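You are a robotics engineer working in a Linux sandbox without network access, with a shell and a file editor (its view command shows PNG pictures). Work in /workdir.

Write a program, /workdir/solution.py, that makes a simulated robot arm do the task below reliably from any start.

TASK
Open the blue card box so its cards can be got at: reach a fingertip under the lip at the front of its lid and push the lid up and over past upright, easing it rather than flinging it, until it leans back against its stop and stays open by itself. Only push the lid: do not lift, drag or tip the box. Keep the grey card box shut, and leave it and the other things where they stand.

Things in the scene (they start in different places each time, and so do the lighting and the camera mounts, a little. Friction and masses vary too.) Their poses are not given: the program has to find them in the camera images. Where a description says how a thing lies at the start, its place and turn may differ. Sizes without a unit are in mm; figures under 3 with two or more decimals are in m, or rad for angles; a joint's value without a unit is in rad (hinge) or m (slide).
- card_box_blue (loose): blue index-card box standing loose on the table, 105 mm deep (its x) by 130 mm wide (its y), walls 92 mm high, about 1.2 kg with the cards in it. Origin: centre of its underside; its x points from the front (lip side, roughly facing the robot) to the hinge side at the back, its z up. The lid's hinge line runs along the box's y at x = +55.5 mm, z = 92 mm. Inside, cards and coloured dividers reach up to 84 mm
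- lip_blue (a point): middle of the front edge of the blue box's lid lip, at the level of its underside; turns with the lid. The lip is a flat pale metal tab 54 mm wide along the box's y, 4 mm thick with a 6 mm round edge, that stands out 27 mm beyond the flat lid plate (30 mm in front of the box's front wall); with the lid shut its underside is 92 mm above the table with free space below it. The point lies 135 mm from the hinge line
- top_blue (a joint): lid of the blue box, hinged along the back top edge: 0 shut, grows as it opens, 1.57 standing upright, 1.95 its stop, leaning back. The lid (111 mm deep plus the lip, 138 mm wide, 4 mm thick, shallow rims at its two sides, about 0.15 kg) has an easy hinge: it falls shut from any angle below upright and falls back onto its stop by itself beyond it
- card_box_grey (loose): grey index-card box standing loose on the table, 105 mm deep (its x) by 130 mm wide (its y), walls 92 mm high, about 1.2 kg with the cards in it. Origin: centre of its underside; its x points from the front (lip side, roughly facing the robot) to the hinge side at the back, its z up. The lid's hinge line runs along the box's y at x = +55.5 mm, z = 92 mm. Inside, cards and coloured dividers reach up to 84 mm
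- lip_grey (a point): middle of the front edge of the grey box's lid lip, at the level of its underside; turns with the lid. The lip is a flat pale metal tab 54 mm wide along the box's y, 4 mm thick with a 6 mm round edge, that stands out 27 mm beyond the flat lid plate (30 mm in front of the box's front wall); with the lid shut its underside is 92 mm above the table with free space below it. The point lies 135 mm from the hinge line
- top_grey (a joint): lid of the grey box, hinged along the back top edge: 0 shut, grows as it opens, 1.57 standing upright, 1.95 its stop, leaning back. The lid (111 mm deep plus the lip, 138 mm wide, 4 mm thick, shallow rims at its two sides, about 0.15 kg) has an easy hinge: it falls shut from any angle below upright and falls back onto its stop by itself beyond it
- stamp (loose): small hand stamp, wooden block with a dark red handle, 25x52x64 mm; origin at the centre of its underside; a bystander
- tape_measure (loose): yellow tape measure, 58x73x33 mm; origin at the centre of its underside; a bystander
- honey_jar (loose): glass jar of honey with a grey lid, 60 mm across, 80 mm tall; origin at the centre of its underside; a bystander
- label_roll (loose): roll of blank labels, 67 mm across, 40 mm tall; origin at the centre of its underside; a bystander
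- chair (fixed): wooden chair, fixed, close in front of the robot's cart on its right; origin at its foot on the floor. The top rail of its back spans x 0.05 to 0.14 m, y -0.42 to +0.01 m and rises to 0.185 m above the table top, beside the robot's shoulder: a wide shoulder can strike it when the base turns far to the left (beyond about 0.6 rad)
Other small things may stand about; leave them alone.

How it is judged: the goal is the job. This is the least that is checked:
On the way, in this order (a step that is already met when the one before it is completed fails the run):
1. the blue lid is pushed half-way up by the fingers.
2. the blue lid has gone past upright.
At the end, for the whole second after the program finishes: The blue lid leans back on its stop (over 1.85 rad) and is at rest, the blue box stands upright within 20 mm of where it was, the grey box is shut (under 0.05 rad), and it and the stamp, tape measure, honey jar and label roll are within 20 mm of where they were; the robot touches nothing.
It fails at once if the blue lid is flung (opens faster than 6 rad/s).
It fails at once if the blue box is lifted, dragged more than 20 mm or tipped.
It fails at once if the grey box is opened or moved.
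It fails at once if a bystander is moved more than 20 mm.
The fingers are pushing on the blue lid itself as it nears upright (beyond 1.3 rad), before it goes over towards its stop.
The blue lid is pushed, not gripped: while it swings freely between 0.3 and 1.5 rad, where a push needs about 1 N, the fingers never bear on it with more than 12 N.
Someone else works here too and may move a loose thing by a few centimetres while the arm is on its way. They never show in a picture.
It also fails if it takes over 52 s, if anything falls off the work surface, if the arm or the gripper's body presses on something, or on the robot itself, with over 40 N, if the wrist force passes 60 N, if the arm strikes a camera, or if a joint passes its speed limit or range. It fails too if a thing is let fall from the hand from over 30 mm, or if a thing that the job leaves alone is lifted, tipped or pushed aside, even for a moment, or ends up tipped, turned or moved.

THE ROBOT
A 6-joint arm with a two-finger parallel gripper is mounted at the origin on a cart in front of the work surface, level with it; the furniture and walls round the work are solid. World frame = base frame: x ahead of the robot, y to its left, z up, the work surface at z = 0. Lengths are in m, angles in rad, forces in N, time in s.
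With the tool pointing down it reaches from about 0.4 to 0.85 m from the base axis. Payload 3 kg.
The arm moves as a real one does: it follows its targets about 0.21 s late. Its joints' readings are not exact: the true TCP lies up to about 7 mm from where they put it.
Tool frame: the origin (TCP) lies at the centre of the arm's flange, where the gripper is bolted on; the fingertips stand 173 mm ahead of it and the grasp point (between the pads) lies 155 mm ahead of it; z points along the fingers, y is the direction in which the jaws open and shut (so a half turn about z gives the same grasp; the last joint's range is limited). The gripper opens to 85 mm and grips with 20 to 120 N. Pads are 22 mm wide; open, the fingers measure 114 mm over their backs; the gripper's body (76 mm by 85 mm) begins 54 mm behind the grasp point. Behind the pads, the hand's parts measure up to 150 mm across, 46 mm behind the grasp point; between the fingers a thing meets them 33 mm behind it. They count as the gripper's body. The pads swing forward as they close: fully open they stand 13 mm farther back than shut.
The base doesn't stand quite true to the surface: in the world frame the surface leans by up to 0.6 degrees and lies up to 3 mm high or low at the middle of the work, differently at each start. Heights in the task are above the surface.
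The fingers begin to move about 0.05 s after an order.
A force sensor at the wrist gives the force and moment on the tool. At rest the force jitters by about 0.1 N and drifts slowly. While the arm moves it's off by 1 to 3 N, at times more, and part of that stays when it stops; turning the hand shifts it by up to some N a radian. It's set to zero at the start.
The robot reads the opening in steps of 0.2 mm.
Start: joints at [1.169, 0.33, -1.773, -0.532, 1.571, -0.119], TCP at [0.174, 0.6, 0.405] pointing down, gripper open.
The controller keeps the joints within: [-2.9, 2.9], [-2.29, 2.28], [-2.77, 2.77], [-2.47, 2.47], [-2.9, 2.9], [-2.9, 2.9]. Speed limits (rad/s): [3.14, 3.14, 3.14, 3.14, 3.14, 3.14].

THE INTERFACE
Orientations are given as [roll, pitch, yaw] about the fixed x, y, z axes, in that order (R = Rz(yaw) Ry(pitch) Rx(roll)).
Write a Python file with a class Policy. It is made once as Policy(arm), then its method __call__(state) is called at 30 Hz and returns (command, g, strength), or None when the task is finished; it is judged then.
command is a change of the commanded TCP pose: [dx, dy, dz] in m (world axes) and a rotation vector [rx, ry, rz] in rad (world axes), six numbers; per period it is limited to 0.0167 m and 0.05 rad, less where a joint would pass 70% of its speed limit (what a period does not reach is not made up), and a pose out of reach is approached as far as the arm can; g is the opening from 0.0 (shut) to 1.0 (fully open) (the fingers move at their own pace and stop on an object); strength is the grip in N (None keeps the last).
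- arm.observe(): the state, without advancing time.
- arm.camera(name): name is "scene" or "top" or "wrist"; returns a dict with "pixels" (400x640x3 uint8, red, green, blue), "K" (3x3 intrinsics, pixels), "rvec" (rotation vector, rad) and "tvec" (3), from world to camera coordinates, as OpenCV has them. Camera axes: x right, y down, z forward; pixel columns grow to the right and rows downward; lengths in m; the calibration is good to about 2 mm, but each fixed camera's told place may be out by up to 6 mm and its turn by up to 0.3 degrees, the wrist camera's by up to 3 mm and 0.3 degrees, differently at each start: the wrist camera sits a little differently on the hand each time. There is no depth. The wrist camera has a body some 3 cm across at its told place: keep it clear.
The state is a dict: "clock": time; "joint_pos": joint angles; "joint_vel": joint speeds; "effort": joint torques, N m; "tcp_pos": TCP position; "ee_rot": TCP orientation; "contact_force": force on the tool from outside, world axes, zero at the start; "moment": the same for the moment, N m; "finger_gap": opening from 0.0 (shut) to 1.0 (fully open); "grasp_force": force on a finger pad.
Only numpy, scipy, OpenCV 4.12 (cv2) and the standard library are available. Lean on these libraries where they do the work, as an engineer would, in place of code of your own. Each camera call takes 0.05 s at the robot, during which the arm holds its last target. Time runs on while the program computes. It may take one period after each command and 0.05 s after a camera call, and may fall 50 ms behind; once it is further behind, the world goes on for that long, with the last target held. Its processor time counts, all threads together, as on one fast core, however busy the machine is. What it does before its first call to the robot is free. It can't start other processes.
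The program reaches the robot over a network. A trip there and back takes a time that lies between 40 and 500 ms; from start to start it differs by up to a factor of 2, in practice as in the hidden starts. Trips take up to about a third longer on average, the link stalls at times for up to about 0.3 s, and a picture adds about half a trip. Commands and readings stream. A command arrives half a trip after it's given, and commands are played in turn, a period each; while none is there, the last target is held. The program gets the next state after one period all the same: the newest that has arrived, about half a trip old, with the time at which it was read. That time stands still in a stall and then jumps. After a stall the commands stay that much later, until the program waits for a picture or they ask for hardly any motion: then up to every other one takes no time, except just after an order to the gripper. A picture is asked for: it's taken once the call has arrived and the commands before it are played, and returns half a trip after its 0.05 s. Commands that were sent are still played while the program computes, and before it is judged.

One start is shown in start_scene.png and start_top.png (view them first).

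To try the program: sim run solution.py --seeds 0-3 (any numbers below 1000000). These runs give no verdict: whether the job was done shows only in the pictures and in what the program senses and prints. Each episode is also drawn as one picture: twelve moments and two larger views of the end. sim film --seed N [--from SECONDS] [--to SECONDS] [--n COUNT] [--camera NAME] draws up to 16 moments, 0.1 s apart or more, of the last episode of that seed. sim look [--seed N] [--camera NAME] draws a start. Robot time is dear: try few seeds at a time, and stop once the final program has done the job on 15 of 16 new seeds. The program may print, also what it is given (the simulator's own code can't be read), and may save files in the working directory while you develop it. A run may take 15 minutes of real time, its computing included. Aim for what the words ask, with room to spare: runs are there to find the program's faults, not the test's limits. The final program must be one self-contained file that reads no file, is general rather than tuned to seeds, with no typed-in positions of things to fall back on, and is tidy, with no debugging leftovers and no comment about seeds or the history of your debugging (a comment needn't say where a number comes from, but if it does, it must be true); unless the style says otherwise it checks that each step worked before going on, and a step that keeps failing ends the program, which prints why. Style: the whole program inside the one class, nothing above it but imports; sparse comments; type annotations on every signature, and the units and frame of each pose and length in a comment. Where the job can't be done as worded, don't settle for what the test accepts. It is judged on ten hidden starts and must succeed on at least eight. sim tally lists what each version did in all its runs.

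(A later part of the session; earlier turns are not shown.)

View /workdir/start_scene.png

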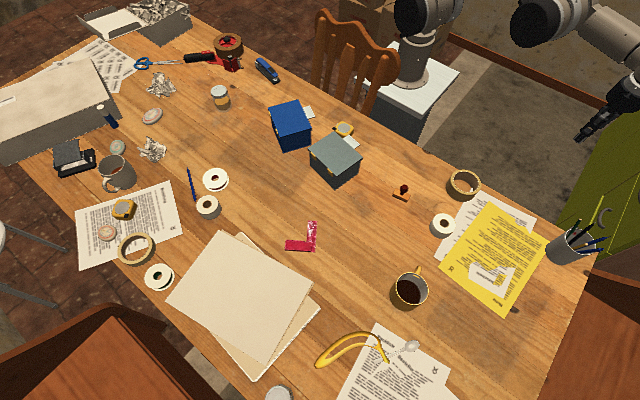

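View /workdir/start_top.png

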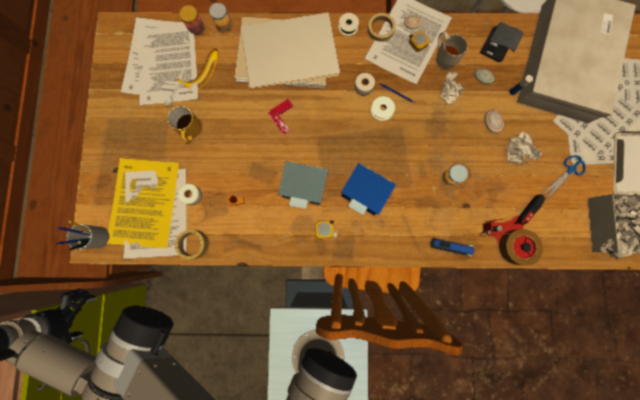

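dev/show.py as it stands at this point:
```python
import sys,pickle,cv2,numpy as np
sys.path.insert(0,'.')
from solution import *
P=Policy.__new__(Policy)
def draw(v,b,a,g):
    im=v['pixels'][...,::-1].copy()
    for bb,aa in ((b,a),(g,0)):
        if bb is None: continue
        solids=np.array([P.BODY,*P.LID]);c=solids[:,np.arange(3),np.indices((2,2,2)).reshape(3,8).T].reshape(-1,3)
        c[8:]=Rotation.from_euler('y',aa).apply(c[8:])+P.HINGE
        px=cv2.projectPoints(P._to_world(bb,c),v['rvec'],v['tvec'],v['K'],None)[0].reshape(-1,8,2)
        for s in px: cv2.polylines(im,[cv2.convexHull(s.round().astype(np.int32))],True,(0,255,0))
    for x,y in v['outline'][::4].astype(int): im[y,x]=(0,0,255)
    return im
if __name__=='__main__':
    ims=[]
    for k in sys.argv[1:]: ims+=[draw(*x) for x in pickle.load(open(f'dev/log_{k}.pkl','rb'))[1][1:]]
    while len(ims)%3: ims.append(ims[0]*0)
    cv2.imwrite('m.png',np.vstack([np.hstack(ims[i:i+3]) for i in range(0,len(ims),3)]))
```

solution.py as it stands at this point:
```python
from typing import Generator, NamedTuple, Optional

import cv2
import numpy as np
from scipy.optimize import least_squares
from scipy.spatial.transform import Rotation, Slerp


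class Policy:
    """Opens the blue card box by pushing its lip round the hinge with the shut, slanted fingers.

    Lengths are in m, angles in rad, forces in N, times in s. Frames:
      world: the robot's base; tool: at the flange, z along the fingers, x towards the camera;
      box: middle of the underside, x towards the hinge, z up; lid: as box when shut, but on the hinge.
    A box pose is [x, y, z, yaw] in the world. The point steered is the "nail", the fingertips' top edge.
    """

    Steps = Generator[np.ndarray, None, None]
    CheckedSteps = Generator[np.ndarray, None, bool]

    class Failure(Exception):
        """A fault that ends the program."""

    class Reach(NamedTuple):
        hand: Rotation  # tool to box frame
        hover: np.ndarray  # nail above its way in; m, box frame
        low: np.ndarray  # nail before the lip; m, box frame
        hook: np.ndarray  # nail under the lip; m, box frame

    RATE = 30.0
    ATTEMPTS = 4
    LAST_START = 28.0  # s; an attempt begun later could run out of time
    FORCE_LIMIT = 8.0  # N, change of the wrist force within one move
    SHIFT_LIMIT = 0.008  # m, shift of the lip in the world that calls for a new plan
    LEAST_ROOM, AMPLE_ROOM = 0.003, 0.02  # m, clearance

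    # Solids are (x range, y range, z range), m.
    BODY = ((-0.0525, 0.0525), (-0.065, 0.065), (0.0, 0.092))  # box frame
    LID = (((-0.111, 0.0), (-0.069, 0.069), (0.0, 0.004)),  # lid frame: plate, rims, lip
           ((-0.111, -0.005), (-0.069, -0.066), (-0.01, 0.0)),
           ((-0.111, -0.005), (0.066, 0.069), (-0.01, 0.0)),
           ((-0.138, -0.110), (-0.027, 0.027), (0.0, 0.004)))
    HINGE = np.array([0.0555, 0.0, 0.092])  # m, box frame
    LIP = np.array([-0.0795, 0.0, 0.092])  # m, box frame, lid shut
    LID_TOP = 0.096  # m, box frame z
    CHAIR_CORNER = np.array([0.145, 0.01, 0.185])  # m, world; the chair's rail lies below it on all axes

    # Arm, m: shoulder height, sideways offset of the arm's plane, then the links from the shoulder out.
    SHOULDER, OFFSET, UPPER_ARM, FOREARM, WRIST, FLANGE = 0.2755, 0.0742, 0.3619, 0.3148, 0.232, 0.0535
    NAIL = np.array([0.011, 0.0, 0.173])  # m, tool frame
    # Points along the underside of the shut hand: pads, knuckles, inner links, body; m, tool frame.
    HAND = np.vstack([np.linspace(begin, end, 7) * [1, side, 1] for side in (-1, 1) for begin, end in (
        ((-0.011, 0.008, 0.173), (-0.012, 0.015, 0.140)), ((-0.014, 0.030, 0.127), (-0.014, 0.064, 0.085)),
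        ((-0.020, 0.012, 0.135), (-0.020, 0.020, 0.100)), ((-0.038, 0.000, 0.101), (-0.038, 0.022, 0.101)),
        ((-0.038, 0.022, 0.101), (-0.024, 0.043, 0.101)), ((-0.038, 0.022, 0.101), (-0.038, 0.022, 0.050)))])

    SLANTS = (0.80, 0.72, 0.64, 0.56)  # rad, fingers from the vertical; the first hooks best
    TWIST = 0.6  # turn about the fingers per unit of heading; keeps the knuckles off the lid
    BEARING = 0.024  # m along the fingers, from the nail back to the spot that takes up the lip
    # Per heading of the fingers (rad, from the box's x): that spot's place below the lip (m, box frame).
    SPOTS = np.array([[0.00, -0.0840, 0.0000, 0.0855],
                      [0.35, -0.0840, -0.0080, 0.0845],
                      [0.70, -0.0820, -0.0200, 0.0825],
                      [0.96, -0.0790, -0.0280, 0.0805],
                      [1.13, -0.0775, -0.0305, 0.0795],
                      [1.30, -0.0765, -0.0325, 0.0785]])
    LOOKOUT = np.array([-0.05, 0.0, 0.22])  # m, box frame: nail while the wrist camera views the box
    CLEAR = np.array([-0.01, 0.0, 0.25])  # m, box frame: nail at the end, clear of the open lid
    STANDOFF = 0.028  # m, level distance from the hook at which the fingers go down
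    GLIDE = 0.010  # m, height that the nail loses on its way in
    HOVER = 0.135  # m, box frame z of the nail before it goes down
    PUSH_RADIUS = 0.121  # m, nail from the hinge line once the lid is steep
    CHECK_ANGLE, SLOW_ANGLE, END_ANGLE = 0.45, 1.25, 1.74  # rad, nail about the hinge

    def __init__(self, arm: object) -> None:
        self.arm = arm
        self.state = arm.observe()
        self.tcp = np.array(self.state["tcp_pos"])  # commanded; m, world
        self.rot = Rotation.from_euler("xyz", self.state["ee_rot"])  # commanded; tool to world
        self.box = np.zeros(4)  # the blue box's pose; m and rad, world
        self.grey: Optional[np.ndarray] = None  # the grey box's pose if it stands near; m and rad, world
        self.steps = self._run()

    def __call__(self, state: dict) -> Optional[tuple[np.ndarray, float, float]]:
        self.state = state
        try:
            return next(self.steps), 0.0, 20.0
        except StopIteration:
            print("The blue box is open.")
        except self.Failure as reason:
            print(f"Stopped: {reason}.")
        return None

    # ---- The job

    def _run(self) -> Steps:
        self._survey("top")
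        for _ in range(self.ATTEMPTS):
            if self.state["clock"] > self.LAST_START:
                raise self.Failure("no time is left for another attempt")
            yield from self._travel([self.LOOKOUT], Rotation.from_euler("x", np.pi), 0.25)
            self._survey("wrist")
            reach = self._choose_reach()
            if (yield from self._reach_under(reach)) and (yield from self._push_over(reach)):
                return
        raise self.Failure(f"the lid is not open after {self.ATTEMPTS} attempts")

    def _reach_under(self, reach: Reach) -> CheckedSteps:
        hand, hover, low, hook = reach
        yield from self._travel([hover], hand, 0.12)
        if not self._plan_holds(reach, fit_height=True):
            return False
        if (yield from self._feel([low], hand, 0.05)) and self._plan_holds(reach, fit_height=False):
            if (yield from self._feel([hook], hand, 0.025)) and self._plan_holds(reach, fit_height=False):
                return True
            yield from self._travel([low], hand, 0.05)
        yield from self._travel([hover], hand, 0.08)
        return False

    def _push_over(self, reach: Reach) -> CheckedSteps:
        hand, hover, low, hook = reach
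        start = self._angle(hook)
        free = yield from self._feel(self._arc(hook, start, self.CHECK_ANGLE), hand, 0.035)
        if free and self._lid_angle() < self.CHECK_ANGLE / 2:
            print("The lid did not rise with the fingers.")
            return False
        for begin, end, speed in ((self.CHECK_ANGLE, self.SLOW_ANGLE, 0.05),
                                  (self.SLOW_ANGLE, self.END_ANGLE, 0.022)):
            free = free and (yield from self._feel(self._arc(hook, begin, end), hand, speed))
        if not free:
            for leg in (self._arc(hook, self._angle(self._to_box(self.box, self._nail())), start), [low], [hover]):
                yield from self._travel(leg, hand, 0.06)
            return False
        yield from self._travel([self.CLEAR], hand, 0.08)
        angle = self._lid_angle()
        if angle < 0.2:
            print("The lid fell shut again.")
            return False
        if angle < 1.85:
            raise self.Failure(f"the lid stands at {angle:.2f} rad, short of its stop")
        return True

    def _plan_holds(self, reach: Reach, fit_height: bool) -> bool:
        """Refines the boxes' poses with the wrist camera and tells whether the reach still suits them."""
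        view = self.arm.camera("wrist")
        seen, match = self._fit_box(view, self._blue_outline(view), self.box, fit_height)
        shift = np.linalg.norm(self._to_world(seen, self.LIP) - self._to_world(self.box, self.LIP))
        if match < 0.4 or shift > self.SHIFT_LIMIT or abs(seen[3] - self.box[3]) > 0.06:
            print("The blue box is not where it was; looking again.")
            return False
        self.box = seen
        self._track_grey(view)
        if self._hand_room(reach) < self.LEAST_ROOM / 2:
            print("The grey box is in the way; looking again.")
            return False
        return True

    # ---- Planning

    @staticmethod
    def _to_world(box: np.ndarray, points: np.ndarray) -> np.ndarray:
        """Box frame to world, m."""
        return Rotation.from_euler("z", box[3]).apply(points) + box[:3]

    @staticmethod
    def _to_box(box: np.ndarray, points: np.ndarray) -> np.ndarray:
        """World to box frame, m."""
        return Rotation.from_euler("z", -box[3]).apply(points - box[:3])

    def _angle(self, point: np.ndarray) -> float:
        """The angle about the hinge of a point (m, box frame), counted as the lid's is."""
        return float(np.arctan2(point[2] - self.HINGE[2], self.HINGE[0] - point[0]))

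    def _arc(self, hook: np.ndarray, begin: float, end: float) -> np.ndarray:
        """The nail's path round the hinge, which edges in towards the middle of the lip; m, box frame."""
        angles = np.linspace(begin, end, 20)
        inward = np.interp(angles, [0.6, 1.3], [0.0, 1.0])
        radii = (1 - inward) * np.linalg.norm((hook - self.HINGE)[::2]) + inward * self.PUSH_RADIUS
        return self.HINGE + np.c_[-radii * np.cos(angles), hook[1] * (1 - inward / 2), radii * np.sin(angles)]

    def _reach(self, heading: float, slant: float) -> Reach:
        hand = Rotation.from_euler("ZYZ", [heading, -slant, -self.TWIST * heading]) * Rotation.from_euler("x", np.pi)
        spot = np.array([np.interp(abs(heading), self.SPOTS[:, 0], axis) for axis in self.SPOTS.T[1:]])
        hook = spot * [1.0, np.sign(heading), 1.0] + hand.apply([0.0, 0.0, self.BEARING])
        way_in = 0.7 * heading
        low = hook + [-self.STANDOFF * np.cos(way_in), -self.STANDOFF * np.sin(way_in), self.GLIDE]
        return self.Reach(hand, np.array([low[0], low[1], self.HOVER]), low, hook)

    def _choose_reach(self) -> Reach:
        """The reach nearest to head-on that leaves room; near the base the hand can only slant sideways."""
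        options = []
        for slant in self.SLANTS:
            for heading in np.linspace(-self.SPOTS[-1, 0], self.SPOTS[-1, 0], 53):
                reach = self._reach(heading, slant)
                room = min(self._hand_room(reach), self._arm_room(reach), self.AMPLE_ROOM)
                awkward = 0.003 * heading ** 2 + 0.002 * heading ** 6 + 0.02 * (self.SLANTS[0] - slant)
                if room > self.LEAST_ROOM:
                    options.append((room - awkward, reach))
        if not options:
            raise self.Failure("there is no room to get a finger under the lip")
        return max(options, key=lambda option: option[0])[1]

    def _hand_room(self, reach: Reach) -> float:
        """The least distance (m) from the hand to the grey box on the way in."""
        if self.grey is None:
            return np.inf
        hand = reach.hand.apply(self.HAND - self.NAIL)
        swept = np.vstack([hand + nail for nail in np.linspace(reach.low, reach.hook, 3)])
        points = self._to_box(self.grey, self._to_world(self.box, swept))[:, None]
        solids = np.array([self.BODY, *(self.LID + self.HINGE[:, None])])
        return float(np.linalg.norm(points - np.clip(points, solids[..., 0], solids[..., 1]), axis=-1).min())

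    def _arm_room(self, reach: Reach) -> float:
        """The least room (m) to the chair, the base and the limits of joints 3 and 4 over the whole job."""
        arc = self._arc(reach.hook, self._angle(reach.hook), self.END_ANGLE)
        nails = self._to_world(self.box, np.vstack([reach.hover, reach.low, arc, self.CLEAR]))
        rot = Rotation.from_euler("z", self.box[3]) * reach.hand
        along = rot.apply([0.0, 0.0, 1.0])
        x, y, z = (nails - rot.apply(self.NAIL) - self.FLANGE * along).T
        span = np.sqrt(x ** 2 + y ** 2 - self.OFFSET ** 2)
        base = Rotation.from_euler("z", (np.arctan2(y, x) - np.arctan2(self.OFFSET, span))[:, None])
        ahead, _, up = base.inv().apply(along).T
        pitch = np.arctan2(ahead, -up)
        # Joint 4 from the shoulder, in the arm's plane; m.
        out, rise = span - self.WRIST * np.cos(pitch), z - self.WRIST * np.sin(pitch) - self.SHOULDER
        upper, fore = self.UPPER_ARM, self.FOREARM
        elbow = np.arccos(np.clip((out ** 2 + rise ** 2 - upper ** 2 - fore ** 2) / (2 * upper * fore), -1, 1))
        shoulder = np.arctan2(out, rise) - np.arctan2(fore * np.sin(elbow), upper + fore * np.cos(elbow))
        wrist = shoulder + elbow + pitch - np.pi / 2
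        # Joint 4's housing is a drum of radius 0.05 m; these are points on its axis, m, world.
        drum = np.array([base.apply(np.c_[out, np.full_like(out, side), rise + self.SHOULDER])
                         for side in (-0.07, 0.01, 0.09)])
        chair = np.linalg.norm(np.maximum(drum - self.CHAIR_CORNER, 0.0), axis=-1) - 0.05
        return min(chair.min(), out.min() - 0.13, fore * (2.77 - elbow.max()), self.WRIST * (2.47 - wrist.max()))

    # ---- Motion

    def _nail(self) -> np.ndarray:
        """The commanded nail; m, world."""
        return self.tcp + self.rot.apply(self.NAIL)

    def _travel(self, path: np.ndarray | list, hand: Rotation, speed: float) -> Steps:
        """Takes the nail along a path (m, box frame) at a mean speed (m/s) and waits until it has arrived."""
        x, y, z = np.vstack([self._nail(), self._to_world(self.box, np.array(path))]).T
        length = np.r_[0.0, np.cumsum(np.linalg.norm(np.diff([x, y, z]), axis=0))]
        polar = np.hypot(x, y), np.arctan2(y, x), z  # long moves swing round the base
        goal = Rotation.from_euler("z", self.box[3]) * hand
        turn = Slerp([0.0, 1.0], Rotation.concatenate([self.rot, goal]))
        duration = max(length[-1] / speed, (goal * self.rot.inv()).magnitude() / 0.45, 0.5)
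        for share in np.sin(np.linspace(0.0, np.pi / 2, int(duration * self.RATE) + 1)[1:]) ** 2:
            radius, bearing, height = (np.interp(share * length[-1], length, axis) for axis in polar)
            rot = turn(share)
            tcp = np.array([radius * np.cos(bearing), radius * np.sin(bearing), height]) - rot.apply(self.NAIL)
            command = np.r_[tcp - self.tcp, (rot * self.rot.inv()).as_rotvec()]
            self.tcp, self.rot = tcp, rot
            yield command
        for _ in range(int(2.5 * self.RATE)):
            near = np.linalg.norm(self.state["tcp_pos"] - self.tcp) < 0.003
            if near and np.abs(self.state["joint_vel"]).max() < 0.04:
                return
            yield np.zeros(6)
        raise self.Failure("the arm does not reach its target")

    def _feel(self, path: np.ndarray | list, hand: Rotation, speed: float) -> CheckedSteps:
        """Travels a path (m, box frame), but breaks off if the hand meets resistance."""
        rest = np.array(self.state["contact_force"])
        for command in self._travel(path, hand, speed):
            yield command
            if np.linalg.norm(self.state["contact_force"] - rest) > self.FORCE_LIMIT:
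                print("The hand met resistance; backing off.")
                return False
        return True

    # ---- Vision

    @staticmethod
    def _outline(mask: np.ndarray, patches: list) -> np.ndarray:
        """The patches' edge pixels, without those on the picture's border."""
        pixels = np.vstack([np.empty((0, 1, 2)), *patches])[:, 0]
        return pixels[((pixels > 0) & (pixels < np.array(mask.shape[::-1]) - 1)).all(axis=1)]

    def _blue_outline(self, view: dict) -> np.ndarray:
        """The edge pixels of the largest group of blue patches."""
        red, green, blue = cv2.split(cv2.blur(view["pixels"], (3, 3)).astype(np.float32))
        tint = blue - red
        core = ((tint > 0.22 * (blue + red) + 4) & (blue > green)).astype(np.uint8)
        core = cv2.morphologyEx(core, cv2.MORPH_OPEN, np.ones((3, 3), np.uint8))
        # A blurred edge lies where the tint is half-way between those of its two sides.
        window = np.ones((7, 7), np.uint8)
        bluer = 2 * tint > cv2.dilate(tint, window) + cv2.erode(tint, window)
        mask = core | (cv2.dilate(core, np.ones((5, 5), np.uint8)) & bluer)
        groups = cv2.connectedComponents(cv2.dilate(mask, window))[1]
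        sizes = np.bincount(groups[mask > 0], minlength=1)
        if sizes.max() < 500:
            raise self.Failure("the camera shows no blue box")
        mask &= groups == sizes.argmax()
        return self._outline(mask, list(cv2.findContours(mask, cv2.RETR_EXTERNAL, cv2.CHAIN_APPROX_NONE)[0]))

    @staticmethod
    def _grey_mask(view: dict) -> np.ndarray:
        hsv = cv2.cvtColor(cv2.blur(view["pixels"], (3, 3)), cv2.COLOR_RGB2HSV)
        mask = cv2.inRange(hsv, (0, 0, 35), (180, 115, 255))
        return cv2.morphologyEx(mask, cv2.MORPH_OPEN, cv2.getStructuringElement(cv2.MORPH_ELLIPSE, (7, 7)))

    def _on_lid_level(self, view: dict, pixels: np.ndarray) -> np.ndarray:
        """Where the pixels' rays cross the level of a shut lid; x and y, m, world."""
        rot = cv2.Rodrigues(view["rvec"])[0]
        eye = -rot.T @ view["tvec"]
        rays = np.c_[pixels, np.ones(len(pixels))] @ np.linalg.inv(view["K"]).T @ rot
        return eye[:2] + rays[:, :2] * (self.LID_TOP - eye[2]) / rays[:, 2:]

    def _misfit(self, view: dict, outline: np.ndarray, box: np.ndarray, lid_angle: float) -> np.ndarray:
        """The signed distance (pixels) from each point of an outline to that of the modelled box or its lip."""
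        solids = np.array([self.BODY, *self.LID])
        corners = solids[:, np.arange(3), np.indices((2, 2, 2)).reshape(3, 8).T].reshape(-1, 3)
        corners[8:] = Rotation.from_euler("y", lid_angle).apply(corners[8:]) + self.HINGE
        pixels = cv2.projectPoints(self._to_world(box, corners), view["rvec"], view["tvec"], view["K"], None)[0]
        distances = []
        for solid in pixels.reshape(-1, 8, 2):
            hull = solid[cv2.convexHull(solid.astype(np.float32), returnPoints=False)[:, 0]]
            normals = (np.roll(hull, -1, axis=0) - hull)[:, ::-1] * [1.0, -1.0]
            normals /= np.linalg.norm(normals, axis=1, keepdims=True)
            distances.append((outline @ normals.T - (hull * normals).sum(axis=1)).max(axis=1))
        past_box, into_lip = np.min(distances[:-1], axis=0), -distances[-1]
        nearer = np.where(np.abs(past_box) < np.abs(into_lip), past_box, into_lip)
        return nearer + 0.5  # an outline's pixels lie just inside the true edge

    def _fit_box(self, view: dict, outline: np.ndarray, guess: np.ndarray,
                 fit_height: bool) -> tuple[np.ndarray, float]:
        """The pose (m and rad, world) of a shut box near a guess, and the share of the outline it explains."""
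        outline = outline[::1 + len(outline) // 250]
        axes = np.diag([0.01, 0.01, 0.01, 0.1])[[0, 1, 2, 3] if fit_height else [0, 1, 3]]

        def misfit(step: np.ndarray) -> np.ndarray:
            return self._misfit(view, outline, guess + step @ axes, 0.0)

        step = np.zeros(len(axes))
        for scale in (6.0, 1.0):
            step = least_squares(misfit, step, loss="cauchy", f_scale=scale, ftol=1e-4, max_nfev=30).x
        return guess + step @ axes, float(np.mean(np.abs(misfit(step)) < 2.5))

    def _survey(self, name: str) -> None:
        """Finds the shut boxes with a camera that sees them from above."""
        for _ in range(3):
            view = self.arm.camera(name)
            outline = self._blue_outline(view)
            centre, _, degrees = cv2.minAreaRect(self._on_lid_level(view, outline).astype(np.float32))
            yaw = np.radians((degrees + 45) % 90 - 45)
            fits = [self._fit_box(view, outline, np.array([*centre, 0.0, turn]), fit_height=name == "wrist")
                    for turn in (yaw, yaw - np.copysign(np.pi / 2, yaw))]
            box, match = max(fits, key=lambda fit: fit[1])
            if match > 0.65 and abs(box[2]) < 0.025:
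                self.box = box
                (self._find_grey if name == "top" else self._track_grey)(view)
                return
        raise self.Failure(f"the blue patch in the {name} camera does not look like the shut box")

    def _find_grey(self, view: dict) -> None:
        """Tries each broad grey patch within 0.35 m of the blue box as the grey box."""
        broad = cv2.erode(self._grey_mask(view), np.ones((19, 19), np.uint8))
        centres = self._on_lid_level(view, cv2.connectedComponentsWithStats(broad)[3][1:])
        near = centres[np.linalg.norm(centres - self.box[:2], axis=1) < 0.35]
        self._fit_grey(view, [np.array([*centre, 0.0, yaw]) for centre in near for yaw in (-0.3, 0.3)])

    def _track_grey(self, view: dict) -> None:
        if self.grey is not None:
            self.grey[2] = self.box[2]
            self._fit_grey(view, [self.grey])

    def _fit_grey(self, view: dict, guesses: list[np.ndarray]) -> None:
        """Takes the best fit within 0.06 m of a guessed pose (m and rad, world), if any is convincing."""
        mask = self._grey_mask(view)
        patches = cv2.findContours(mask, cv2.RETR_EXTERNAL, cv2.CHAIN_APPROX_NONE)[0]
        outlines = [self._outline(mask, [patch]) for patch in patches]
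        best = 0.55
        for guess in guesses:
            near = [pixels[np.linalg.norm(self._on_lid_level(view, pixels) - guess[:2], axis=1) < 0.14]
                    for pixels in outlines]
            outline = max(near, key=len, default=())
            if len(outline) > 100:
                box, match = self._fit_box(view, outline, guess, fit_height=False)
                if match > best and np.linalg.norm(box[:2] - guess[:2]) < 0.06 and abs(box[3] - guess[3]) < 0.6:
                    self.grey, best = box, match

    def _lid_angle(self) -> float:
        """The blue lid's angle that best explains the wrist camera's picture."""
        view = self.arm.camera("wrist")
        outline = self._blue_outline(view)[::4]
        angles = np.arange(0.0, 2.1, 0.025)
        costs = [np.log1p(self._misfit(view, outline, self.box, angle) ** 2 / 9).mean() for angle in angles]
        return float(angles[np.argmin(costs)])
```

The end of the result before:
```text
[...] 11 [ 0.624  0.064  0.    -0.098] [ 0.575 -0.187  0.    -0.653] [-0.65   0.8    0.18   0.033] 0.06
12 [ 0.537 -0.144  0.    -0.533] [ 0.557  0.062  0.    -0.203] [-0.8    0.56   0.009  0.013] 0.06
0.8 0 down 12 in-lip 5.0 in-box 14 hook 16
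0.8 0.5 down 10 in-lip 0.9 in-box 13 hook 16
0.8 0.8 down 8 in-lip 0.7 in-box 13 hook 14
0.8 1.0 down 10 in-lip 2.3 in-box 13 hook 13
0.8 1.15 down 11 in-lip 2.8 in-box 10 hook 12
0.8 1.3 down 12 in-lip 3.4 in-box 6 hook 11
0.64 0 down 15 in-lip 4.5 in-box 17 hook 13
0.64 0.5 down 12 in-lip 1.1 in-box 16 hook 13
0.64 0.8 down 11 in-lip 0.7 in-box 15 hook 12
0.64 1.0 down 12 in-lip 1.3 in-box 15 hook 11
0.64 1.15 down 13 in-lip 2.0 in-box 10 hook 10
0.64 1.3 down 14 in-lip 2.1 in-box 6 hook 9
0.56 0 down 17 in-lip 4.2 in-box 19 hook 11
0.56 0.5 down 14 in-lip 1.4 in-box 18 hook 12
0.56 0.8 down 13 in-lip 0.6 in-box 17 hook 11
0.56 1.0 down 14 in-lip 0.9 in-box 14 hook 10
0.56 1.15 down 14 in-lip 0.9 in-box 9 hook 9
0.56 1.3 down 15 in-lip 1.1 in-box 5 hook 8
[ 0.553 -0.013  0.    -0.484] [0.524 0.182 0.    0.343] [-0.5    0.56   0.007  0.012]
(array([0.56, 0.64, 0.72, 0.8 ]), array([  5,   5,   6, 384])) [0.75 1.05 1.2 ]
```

```bash
cd /workdir; cat solution.py dev/wrap.py > dev/t.py; sim run dev/t.py --seeds 3; sim run dev/t.py --seeds 8-9
```

```text
seed 3: ran (20.72 s, 0.14 s of it while the program computed)
  peaks (forces smoothed over 0.04 s; joint_speed as a share of its limit): {'wrist_N': 1.72, 'joint_speed': 0.24}
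  printed:
    0.0 top [ 0.5462 -0.3075  0.     -0.3731] grey [ 0.5487 -0.0073  0.     -0.2492] [0.99, 0.62, 1.0, 1.0]
    4.2 wrist [ 0.5473 -0.305   0.0016 -0.3718] grey [ 0.5506  0.0005  0.0016 -0.235 ] [1.0, 0.59, 0.8]
    heading 1.15 slant 0.80 room 0.232 0.028
    6.9 chk [ 0.5464 -0.3072  0.0018 -0.3691] grey [ 0.5481 -0.008   0.0018 -0.2337] [0.95, 0.93]
    dF 1.9; 8.5 chk [ 0.5468 -0.3072  0.0018 -0.3625] grey [ 0.5483 -0.0064  0.0018 -0.239 ] [0.84, 0.94]
    dF 1.7; 10.0 chk [ 0.5455 -0.3068  0.0018 -0.3707] grey [ 0.5485 -0.0037  0.0018 -0.239 ] [0.96, 0.99]
    dF 2.1; lid 0.50; dF 2.6; dF 1.9; lid 1.95; The blue box is open.
    qmin [-2.23 -1.05] 546_-308
seed 3 drawn, picture: /workdir/pics/film_5_3.png
1 run
seed 8: ran (19.46 s)
  peaks (forces smoothed over 0.04 s; joint_speed as a share of its limit): {'wrist_N': 3.26, 'joint_speed': 0.27}
  printed:
    0.0 top [0.5031 0.1429 0.     0.1334] grey None [1.0, 0.6]
    2.9 wrist [0.5049 0.1468 0.0028 0.1319] grey None [1.0, 0.59]
    heading -1.10 slant 0.80 room inf 0.024
    5.4 chk [0.5048 0.1473 0.0006 0.1251] grey None [0.96]
    dF 2.0; 7.1 chk [0.5047 0.1468 0.0006 0.1276] grey None [0.91]
    dF 1.4; 8.7 chk [0.5045 0.147  0.0006 0.1272] grey None [0.99]
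    dF 3.9; lid 0.48; dF 2.9; dF 1.8; lid 1.95; The blue box is open.
    qmin [-2.58 -1.87] 503_143
seed 9: ran (19.66 s, 0.07 s of it while the program computed)
  peaks (forces smoothed over 0.04 s; joint_speed as a share of its limit): {'wrist_N': 1.96, 'joint_speed': 0.23}
  printed:
    0.0 top [ 0.6095 -0.1133  0.      0.1701] grey [0.5674 0.216  0.     0.1668] [1.0, 0.62, 1.0, 1.0]
    3.6 wrist [ 0.6072 -0.1173  0.0039  0.1737] grey [0.5637 0.2128 0.0039 0.1616] [1.0, 0.59, 1.0]
    heading 0.85 slant 0.80 room 0.278 0.029
    6.1 chk [ 0.6071 -0.1194  0.0036  0.1757] grey [0.5637 0.2128 0.0036 0.1616] [0.82, 0.5]
    dF 2.1; 7.7 chk [ 0.6065 -0.1194  0.0036  0.1687] grey [0.5617 0.1949 0.0036 0.0991] [0.69, 0.56]
    dF 1.3; 9.2 chk [ 0.6062 -0.1193  0.0036  0.1739] grey [0.5646 0.1989 0.0036 0.0674] [0.76, 0.63]
    dF 3.1; lid 0.50; dF 2.2; dF 1.4; lid 1.98; The blue box is open.
    qmin [-2.25 -1.18] 609_-113
seed 8 drawn, picture: /workdir/pics/film_7_8.png
seed 9 drawn, picture: /workdir/pics/film_7_9.png
2 run
```

```bash
cd /workdir; python3 dev/show.py 503_143 609_-113; sim film --seed 8 --from 7.5 --to 16.5 --n 16 --camera wrist
```

View /workdir/m.png

```text
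picture: /workdir/pics/part_0_8.png
```

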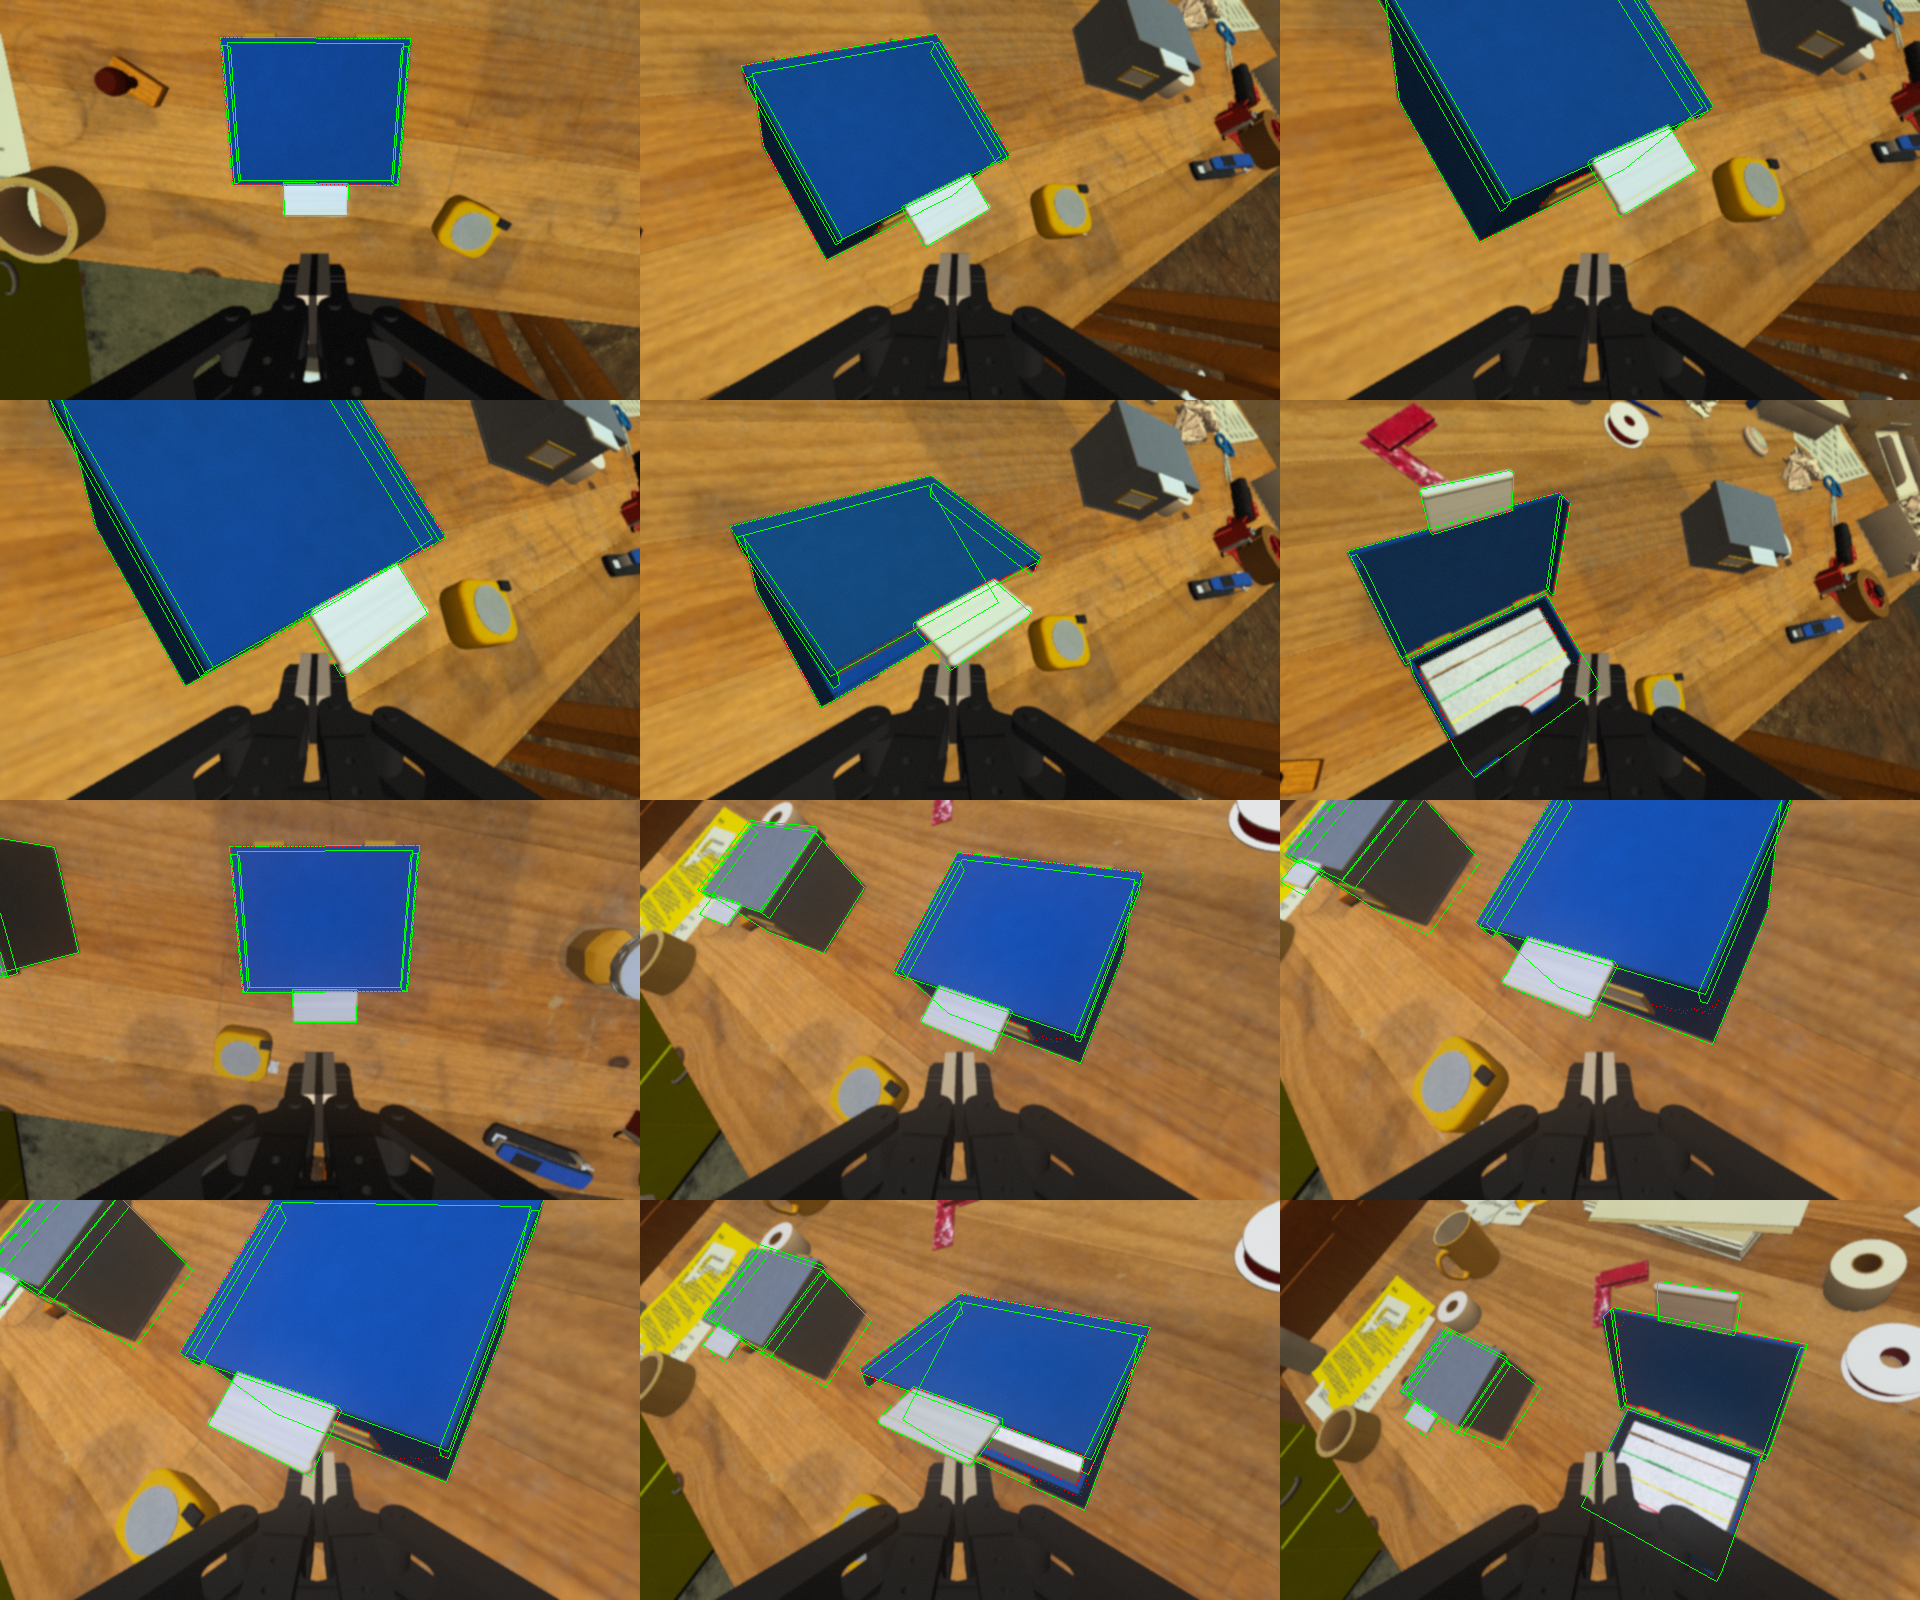

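```bash
cd /workdir; cat > dev/tips.py <<'E'
import sys,glob;sys.path.insert(0,'dev')
from show import *
ims=[]
for f in sorted(glob.glob('dev/log_*.pkl'))[:12]:
    l,V=pickle.load(open(f,'rb'));v=V[-1][0];st=l[-1][0];R=Rotation.from_euler('xyz',st['ee_rot'])
    pts=np.array([[.011,.008,.1355],[.011,.008,.173],[.011,-.008,.173],[.011,-.008,.1355]])
    px=cv2.projectPoints(R.apply(pts)+st['tcp_pos'],v['rvec'],v['tvec'],v['K'],None)[0][:,0]
    Rm=cv2.Rodrigues(v['rvec'])[0];print(f,R.inv().apply(-Rm.T@v['tvec']-st['tcp_pos']).round(4),v['K'][[0,0,1],[0,2,2]].round(1),px[1:3].mean(0).round(1),st['finger_gap'])
    im=cv2.resize(V[2][0]['pixels'][235:325,275:365,::-1],None,fx=5,fy=5,interpolation=cv2.INTER_CUBIC)
    cv2.polylines(im,[((px-[275,235]+.5)*5).astype(np.int32)],True,(0,255,0));ims.append(im)
while len(ims)%4: ims.append(ims[0]*0)
cv2.imwrite('m.png',np.vstack([np.hstack(ims[i:i+4]) for i in range(0,len(ims),4)]))
l,V=pickle.load(open('dev/log_503_143.pkl','rb'))
for s,_,b in l:
    if 8.5<s['clock']<12 and round(s['clock']*30)%4==0: print(round(s['clock'],2),(1e3*P._to_box(b,s['tcp_pos']+Rotation.from_euler('xyz',s['ee_rot']).apply(P.NAIL))).round(1),Rotation.from_euler('z',-b[3]).apply(s['contact_force']).round(1))
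E
python3 dev/tips.py
```

View /workdir/m.png

View /workdir/pics/part_0_8.png

```text
dev/log_503_143.pkl [0.0813 0.0025 0.0302] [329.5 321.5 201.3] [316.1 245.4] 0.0
dev/log_546_-308.pkl [0.0813 0.0019 0.0304] [329.5 321.5 201.3] [317.4 245.4] 0.0
dev/log_609_-113.pkl [0.0813 0.0019 0.0303] [329.5 321.5 201.3] [317.4 245.4] 0.0
dev/log_639_53.pkl [0.0809 0.0017 0.0303] [329.5 321.5 201.3] [317.9 244.1] 0.0
8.53 [-71.8  16.8  65. ] [-0.6  3.6 -1.6]
8.66 [-70.4  15.2  64.3] [-0.1  3.3 -1.6]
8.93 [-69.6  14.3  64. ] [ 0.2  3.6 -1.8]
9.06 [-69.6  14.3  64. ] [ 0.2  3.5 -1.5]
9.19 [-69.5  14.3  64. ] [ 0.3  3.5 -1.8]
9.32 [-69.4  14.3  64.3] [ 0.2  3.3 -1.8]
9.46 [-68.2  14.9  67.8] [-0.4  3.6 -2.1]
9.59 [-69.6  14.5  71.2] [ 0.3  3.9 -1.4]
9.72 [-70.8  13.9  75.8] [-0.4  3.2 -1.6]
9.86 [-71.7  13.5  81.2] [ 0.1  3.1 -2.2]
9.99 [-72.2  13.3  87.4] [-0.1  3.  -2.9]
10.12 [-72.5  13.5  94.2] [-0.3  3.6 -2.2]
10.26 [-72.4  14.2 101.3] [ 0.8  3.1 -2.2]
10.39 [-71.8  14.6 108.6] [ 0.4  4.2 -2.5]
10.53 [-71.   14.9 115.7] [-0.4  3.4 -2.7]
10.66 [-70.5  15.1 122. ] [-0.2  3.8 -1.7]
10.79 [-70.5  15.1 127.4] [-0.   3.1 -2.4]
10.93 [-68.1  16.2 133.5] [-2.1  2.9 -2.5]
11.06 [-65.5  16.  138.6] [-3.3  4.2 -2.2]
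11.19 [-63.3  15.5 142.8] [-2.1  5.3 -1.6]
11.32 [-61.8  15.1 145.8] [-1.1  4.6 -1.8]
11.46 [-60.9  14.8 147.5] [-0.9  4.6 -2.3]
11.72 [-60.3  14.7 148.5] [-0.8  4.1 -2.3]
11.86 [-60.3  14.7 148.6] [-0.8  3.9 -2.2]
11.99 [-60.   14.7 149.3] [-0.7  4.3 -2.3]
```

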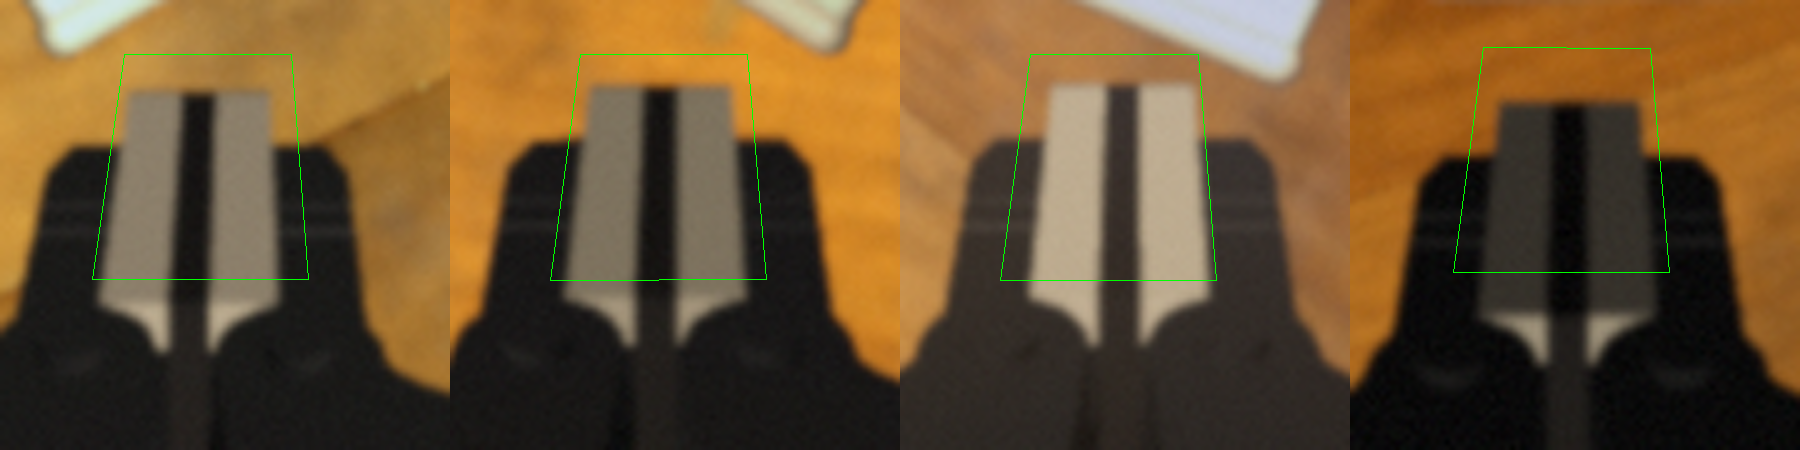

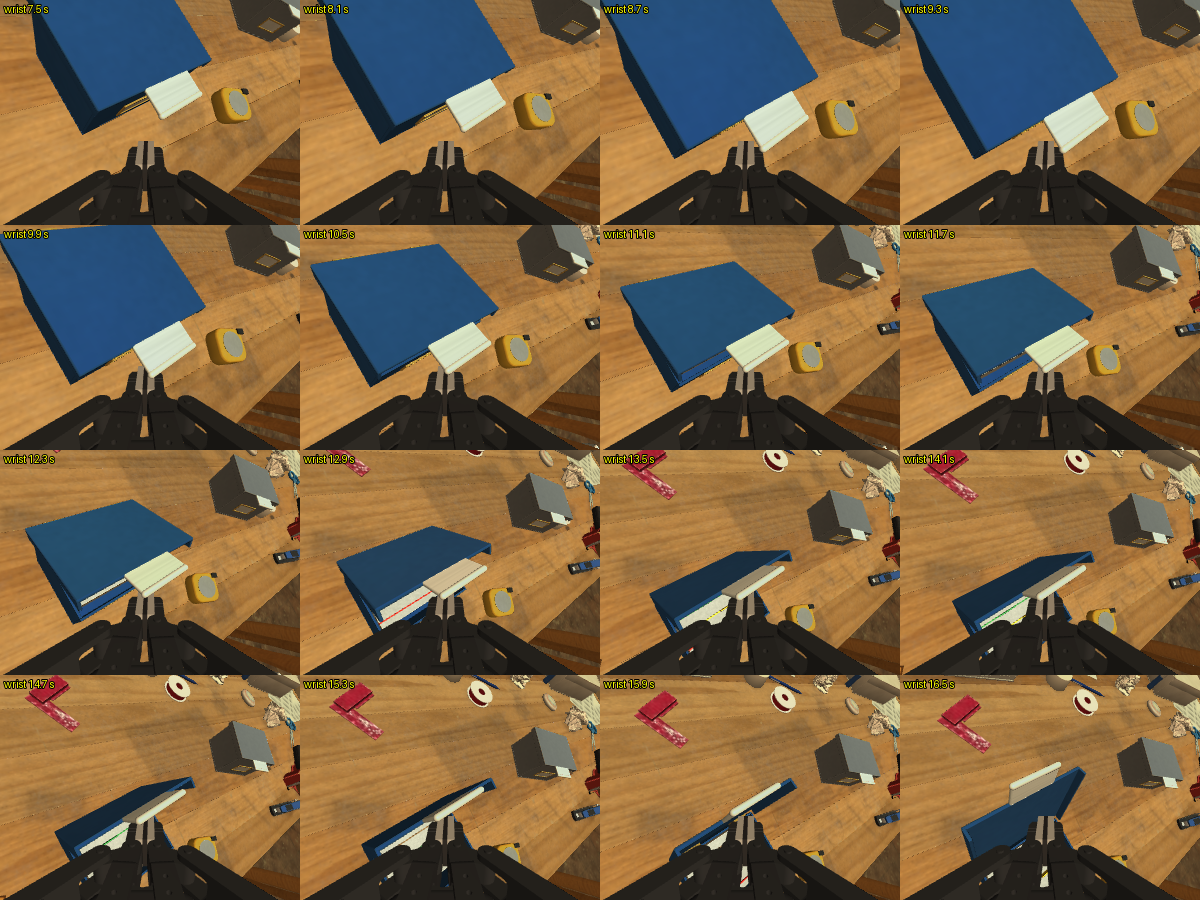

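```bash
cd /workdir; python3 - <<'E'
s=open('/workdir/solution.py').read()
def rep(a,b):
    global s
    assert a in s,a
    s=s.replace(a,b)
rep("NAIL = np.array([0.011, 0.0, 0.173])  # m, tool frame","NAIL = np.array([0.0095, 0.0, 0.1685])  # m, tool frame; where the wrist camera sees it")
rep("self.CHECK_ANGLE), hand, 0.035)","self.CHECK_ANGLE), hand, 0.025)")
rep("best = 0.55","best = 0.7")
rep('''        sizes = np.bincount(groups[mask > 0], minlength=1)
        if sizes.max() < 500:
            raise self.Failure("the camera shows no blue box")
        mask &= groups == sizes.argmax()
''','''        mask &= groups == np.bincount(groups[mask > 0], tint[mask > 0] ** 2, minlength=1).argmax()
        if np.count_nonzero(mask) < 500:
            raise self.Failure("the camera shows no blue box")
''')
rep("of the largest group of blue","of the most prominent group of blue")
open('/workdir/solution.py','w').write(s)
E
cat solution.py dev/wrap.py > dev/t.py
(cat dev/t.py; echo "Policy.SLANTS=(0.56,)") > dev/steep.py
(cat dev/t.py; cat <<'E'
B2=Policy
class Policy(B2):
    n=0
    def _push_over(s,r):
        s.n+=1
        if s.n==1:
            yield from s._travel([r.low],r.hand,.05); r=r._replace(hook=r.low)
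        return (yield from B2._push_over(s,r))
E
) > dev/miss.py
sim run dev/steep.py --seeds 5-6; sim run dev/miss.py --seeds 4
```

```text
seed 5: ran (20.64 s, 0.05 s of it while the program computed)
  peaks (forces smoothed over 0.04 s; joint_speed as a share of its limit): {'wrist_N': 3.99, 'joint_speed': 0.23}
  printed:
    0.0 top [ 0.6199 -0.214   0.      0.1012] grey [ 0.6294  0.0858  0.     -0.519 ] [0.99, 0.62, 1.0, 0.65]
    4.1 wrist [ 0.6266 -0.2175 -0.0006  0.1123] grey [ 0.6337  0.0874 -0.0006 -0.5183] [1.0, 0.59, 0.73]
    heading 0.65 slant 0.56 room 0.260 0.020
    6.0 chk [ 0.6266 -0.2176  0.0015  0.1113] grey [ 0.6288  0.0978  0.0015 -0.3614] [0.98, 1.0]
    dF 2.0; 7.6 chk [ 0.6261 -0.2176  0.0015  0.1096] grey [ 0.6288  0.0978  0.0015 -0.3614] [0.93]
    dF 1.4; 9.0 chk [ 0.6259 -0.2174  0.0015  0.1099] grey [ 0.6288  0.0978  0.0015 -0.3614] [0.95]
    dF 3.2; lid 0.53; dF 2.2; dF 1.9; lid 1.95; The blue box is open.
    qmin [-2.18 -1.36] 620_-214
seed 6: ran (20.22 s)
  peaks (forces smoothed over 0.04 s; joint_speed as a share of its limit): {'wrist_N': 2.01, 'joint_speed': 0.25}
  printed:
    0.0 top [0.5743 0.0915 0.     0.2191] grey [ 0.6506 -0.1621  0.      0.2787] [1.0, 0.66, 1.0, 1.0]
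    3.0 wrist [0.5781 0.0902 0.0073 0.2115] grey [ 0.6509 -0.1638  0.0073  0.2839] [1.0, 0.59, 0.97]
    heading 0.95 slant 0.56 room 0.097 0.019
    5.0 chk [0.5782 0.0881 0.0076 0.2113] grey [ 0.6509 -0.1638  0.0076  0.2839] [0.97]
    dF 2.7; 6.8 chk [0.5779 0.0881 0.0076 0.2101] grey [ 0.6509 -0.1638  0.0076  0.2839] [0.93]
    dF 1.5; 8.2 chk [0.5775 0.0877 0.0076 0.212 ] grey [ 0.6509 -0.1638  0.0076  0.2839] [1.0]
    dF 2.9; lid 0.53; dF 2.3; dF 1.6; lid 1.95; The blue box is open.
    qmin [-2.53 -1.7 ] 574_92
seed 5 drawn, picture: /workdir/pics/film_9_5.png
seed 6 drawn, picture: /workdir/pics/film_9_6.png
2 run
seed 4: ran (31.67 s)
  peaks (forces smoothed over 0.04 s; joint_speed as a share of its limit): {'wrist_N': 1.22, 'joint_speed': 0.48}
  printed:
    0.0 top [ 0.5964  0.234   0.     -0.0871] grey None [1.0, 0.63]
    3.3 wrist [ 0.6026  0.2316  0.0034 -0.0803] grey None [1.0, 0.59]
    heading -0.30 slant 0.80 room inf 0.030
    5.6 chk [ 0.6043  0.2305  0.003  -0.0806] grey None [0.96]
    dF 1.8; 7.2 chk [ 0.6046  0.2301  0.003  -0.0842] grey None [0.88]
    dF 2.0; 8.6 chk [ 0.6044  0.23    0.003  -0.0831] grey None [0.92]
    dF 1.7; lid 0.00; The lid did not rise with the fingers.
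    15.2 wrist [ 0.6028  0.2316  0.0031 -0.0812] grey None [1.0, 0.59]
    heading -0.30 slant 0.80 room inf 0.030
    17.5 chk [ 0.6043  0.2305  0.003  -0.0819] grey None [0.95]
    dF 2.0; 19.0 chk [ 0.6046  0.2301  0.003  -0.0835] grey None [0.88]
    dF 1.1; 20.5 chk [ 0.6045  0.23    0.003  -0.0838] grey None [0.93]
    dF 2.1; lid 0.50; dF 2.2; dF 1.3; lid 1.95; The blue box is open.
    qmin [-2.31 -2.34] 596_234
seed 4 drawn, picture: /workdir/pics/film_10_4.png
1 run
```

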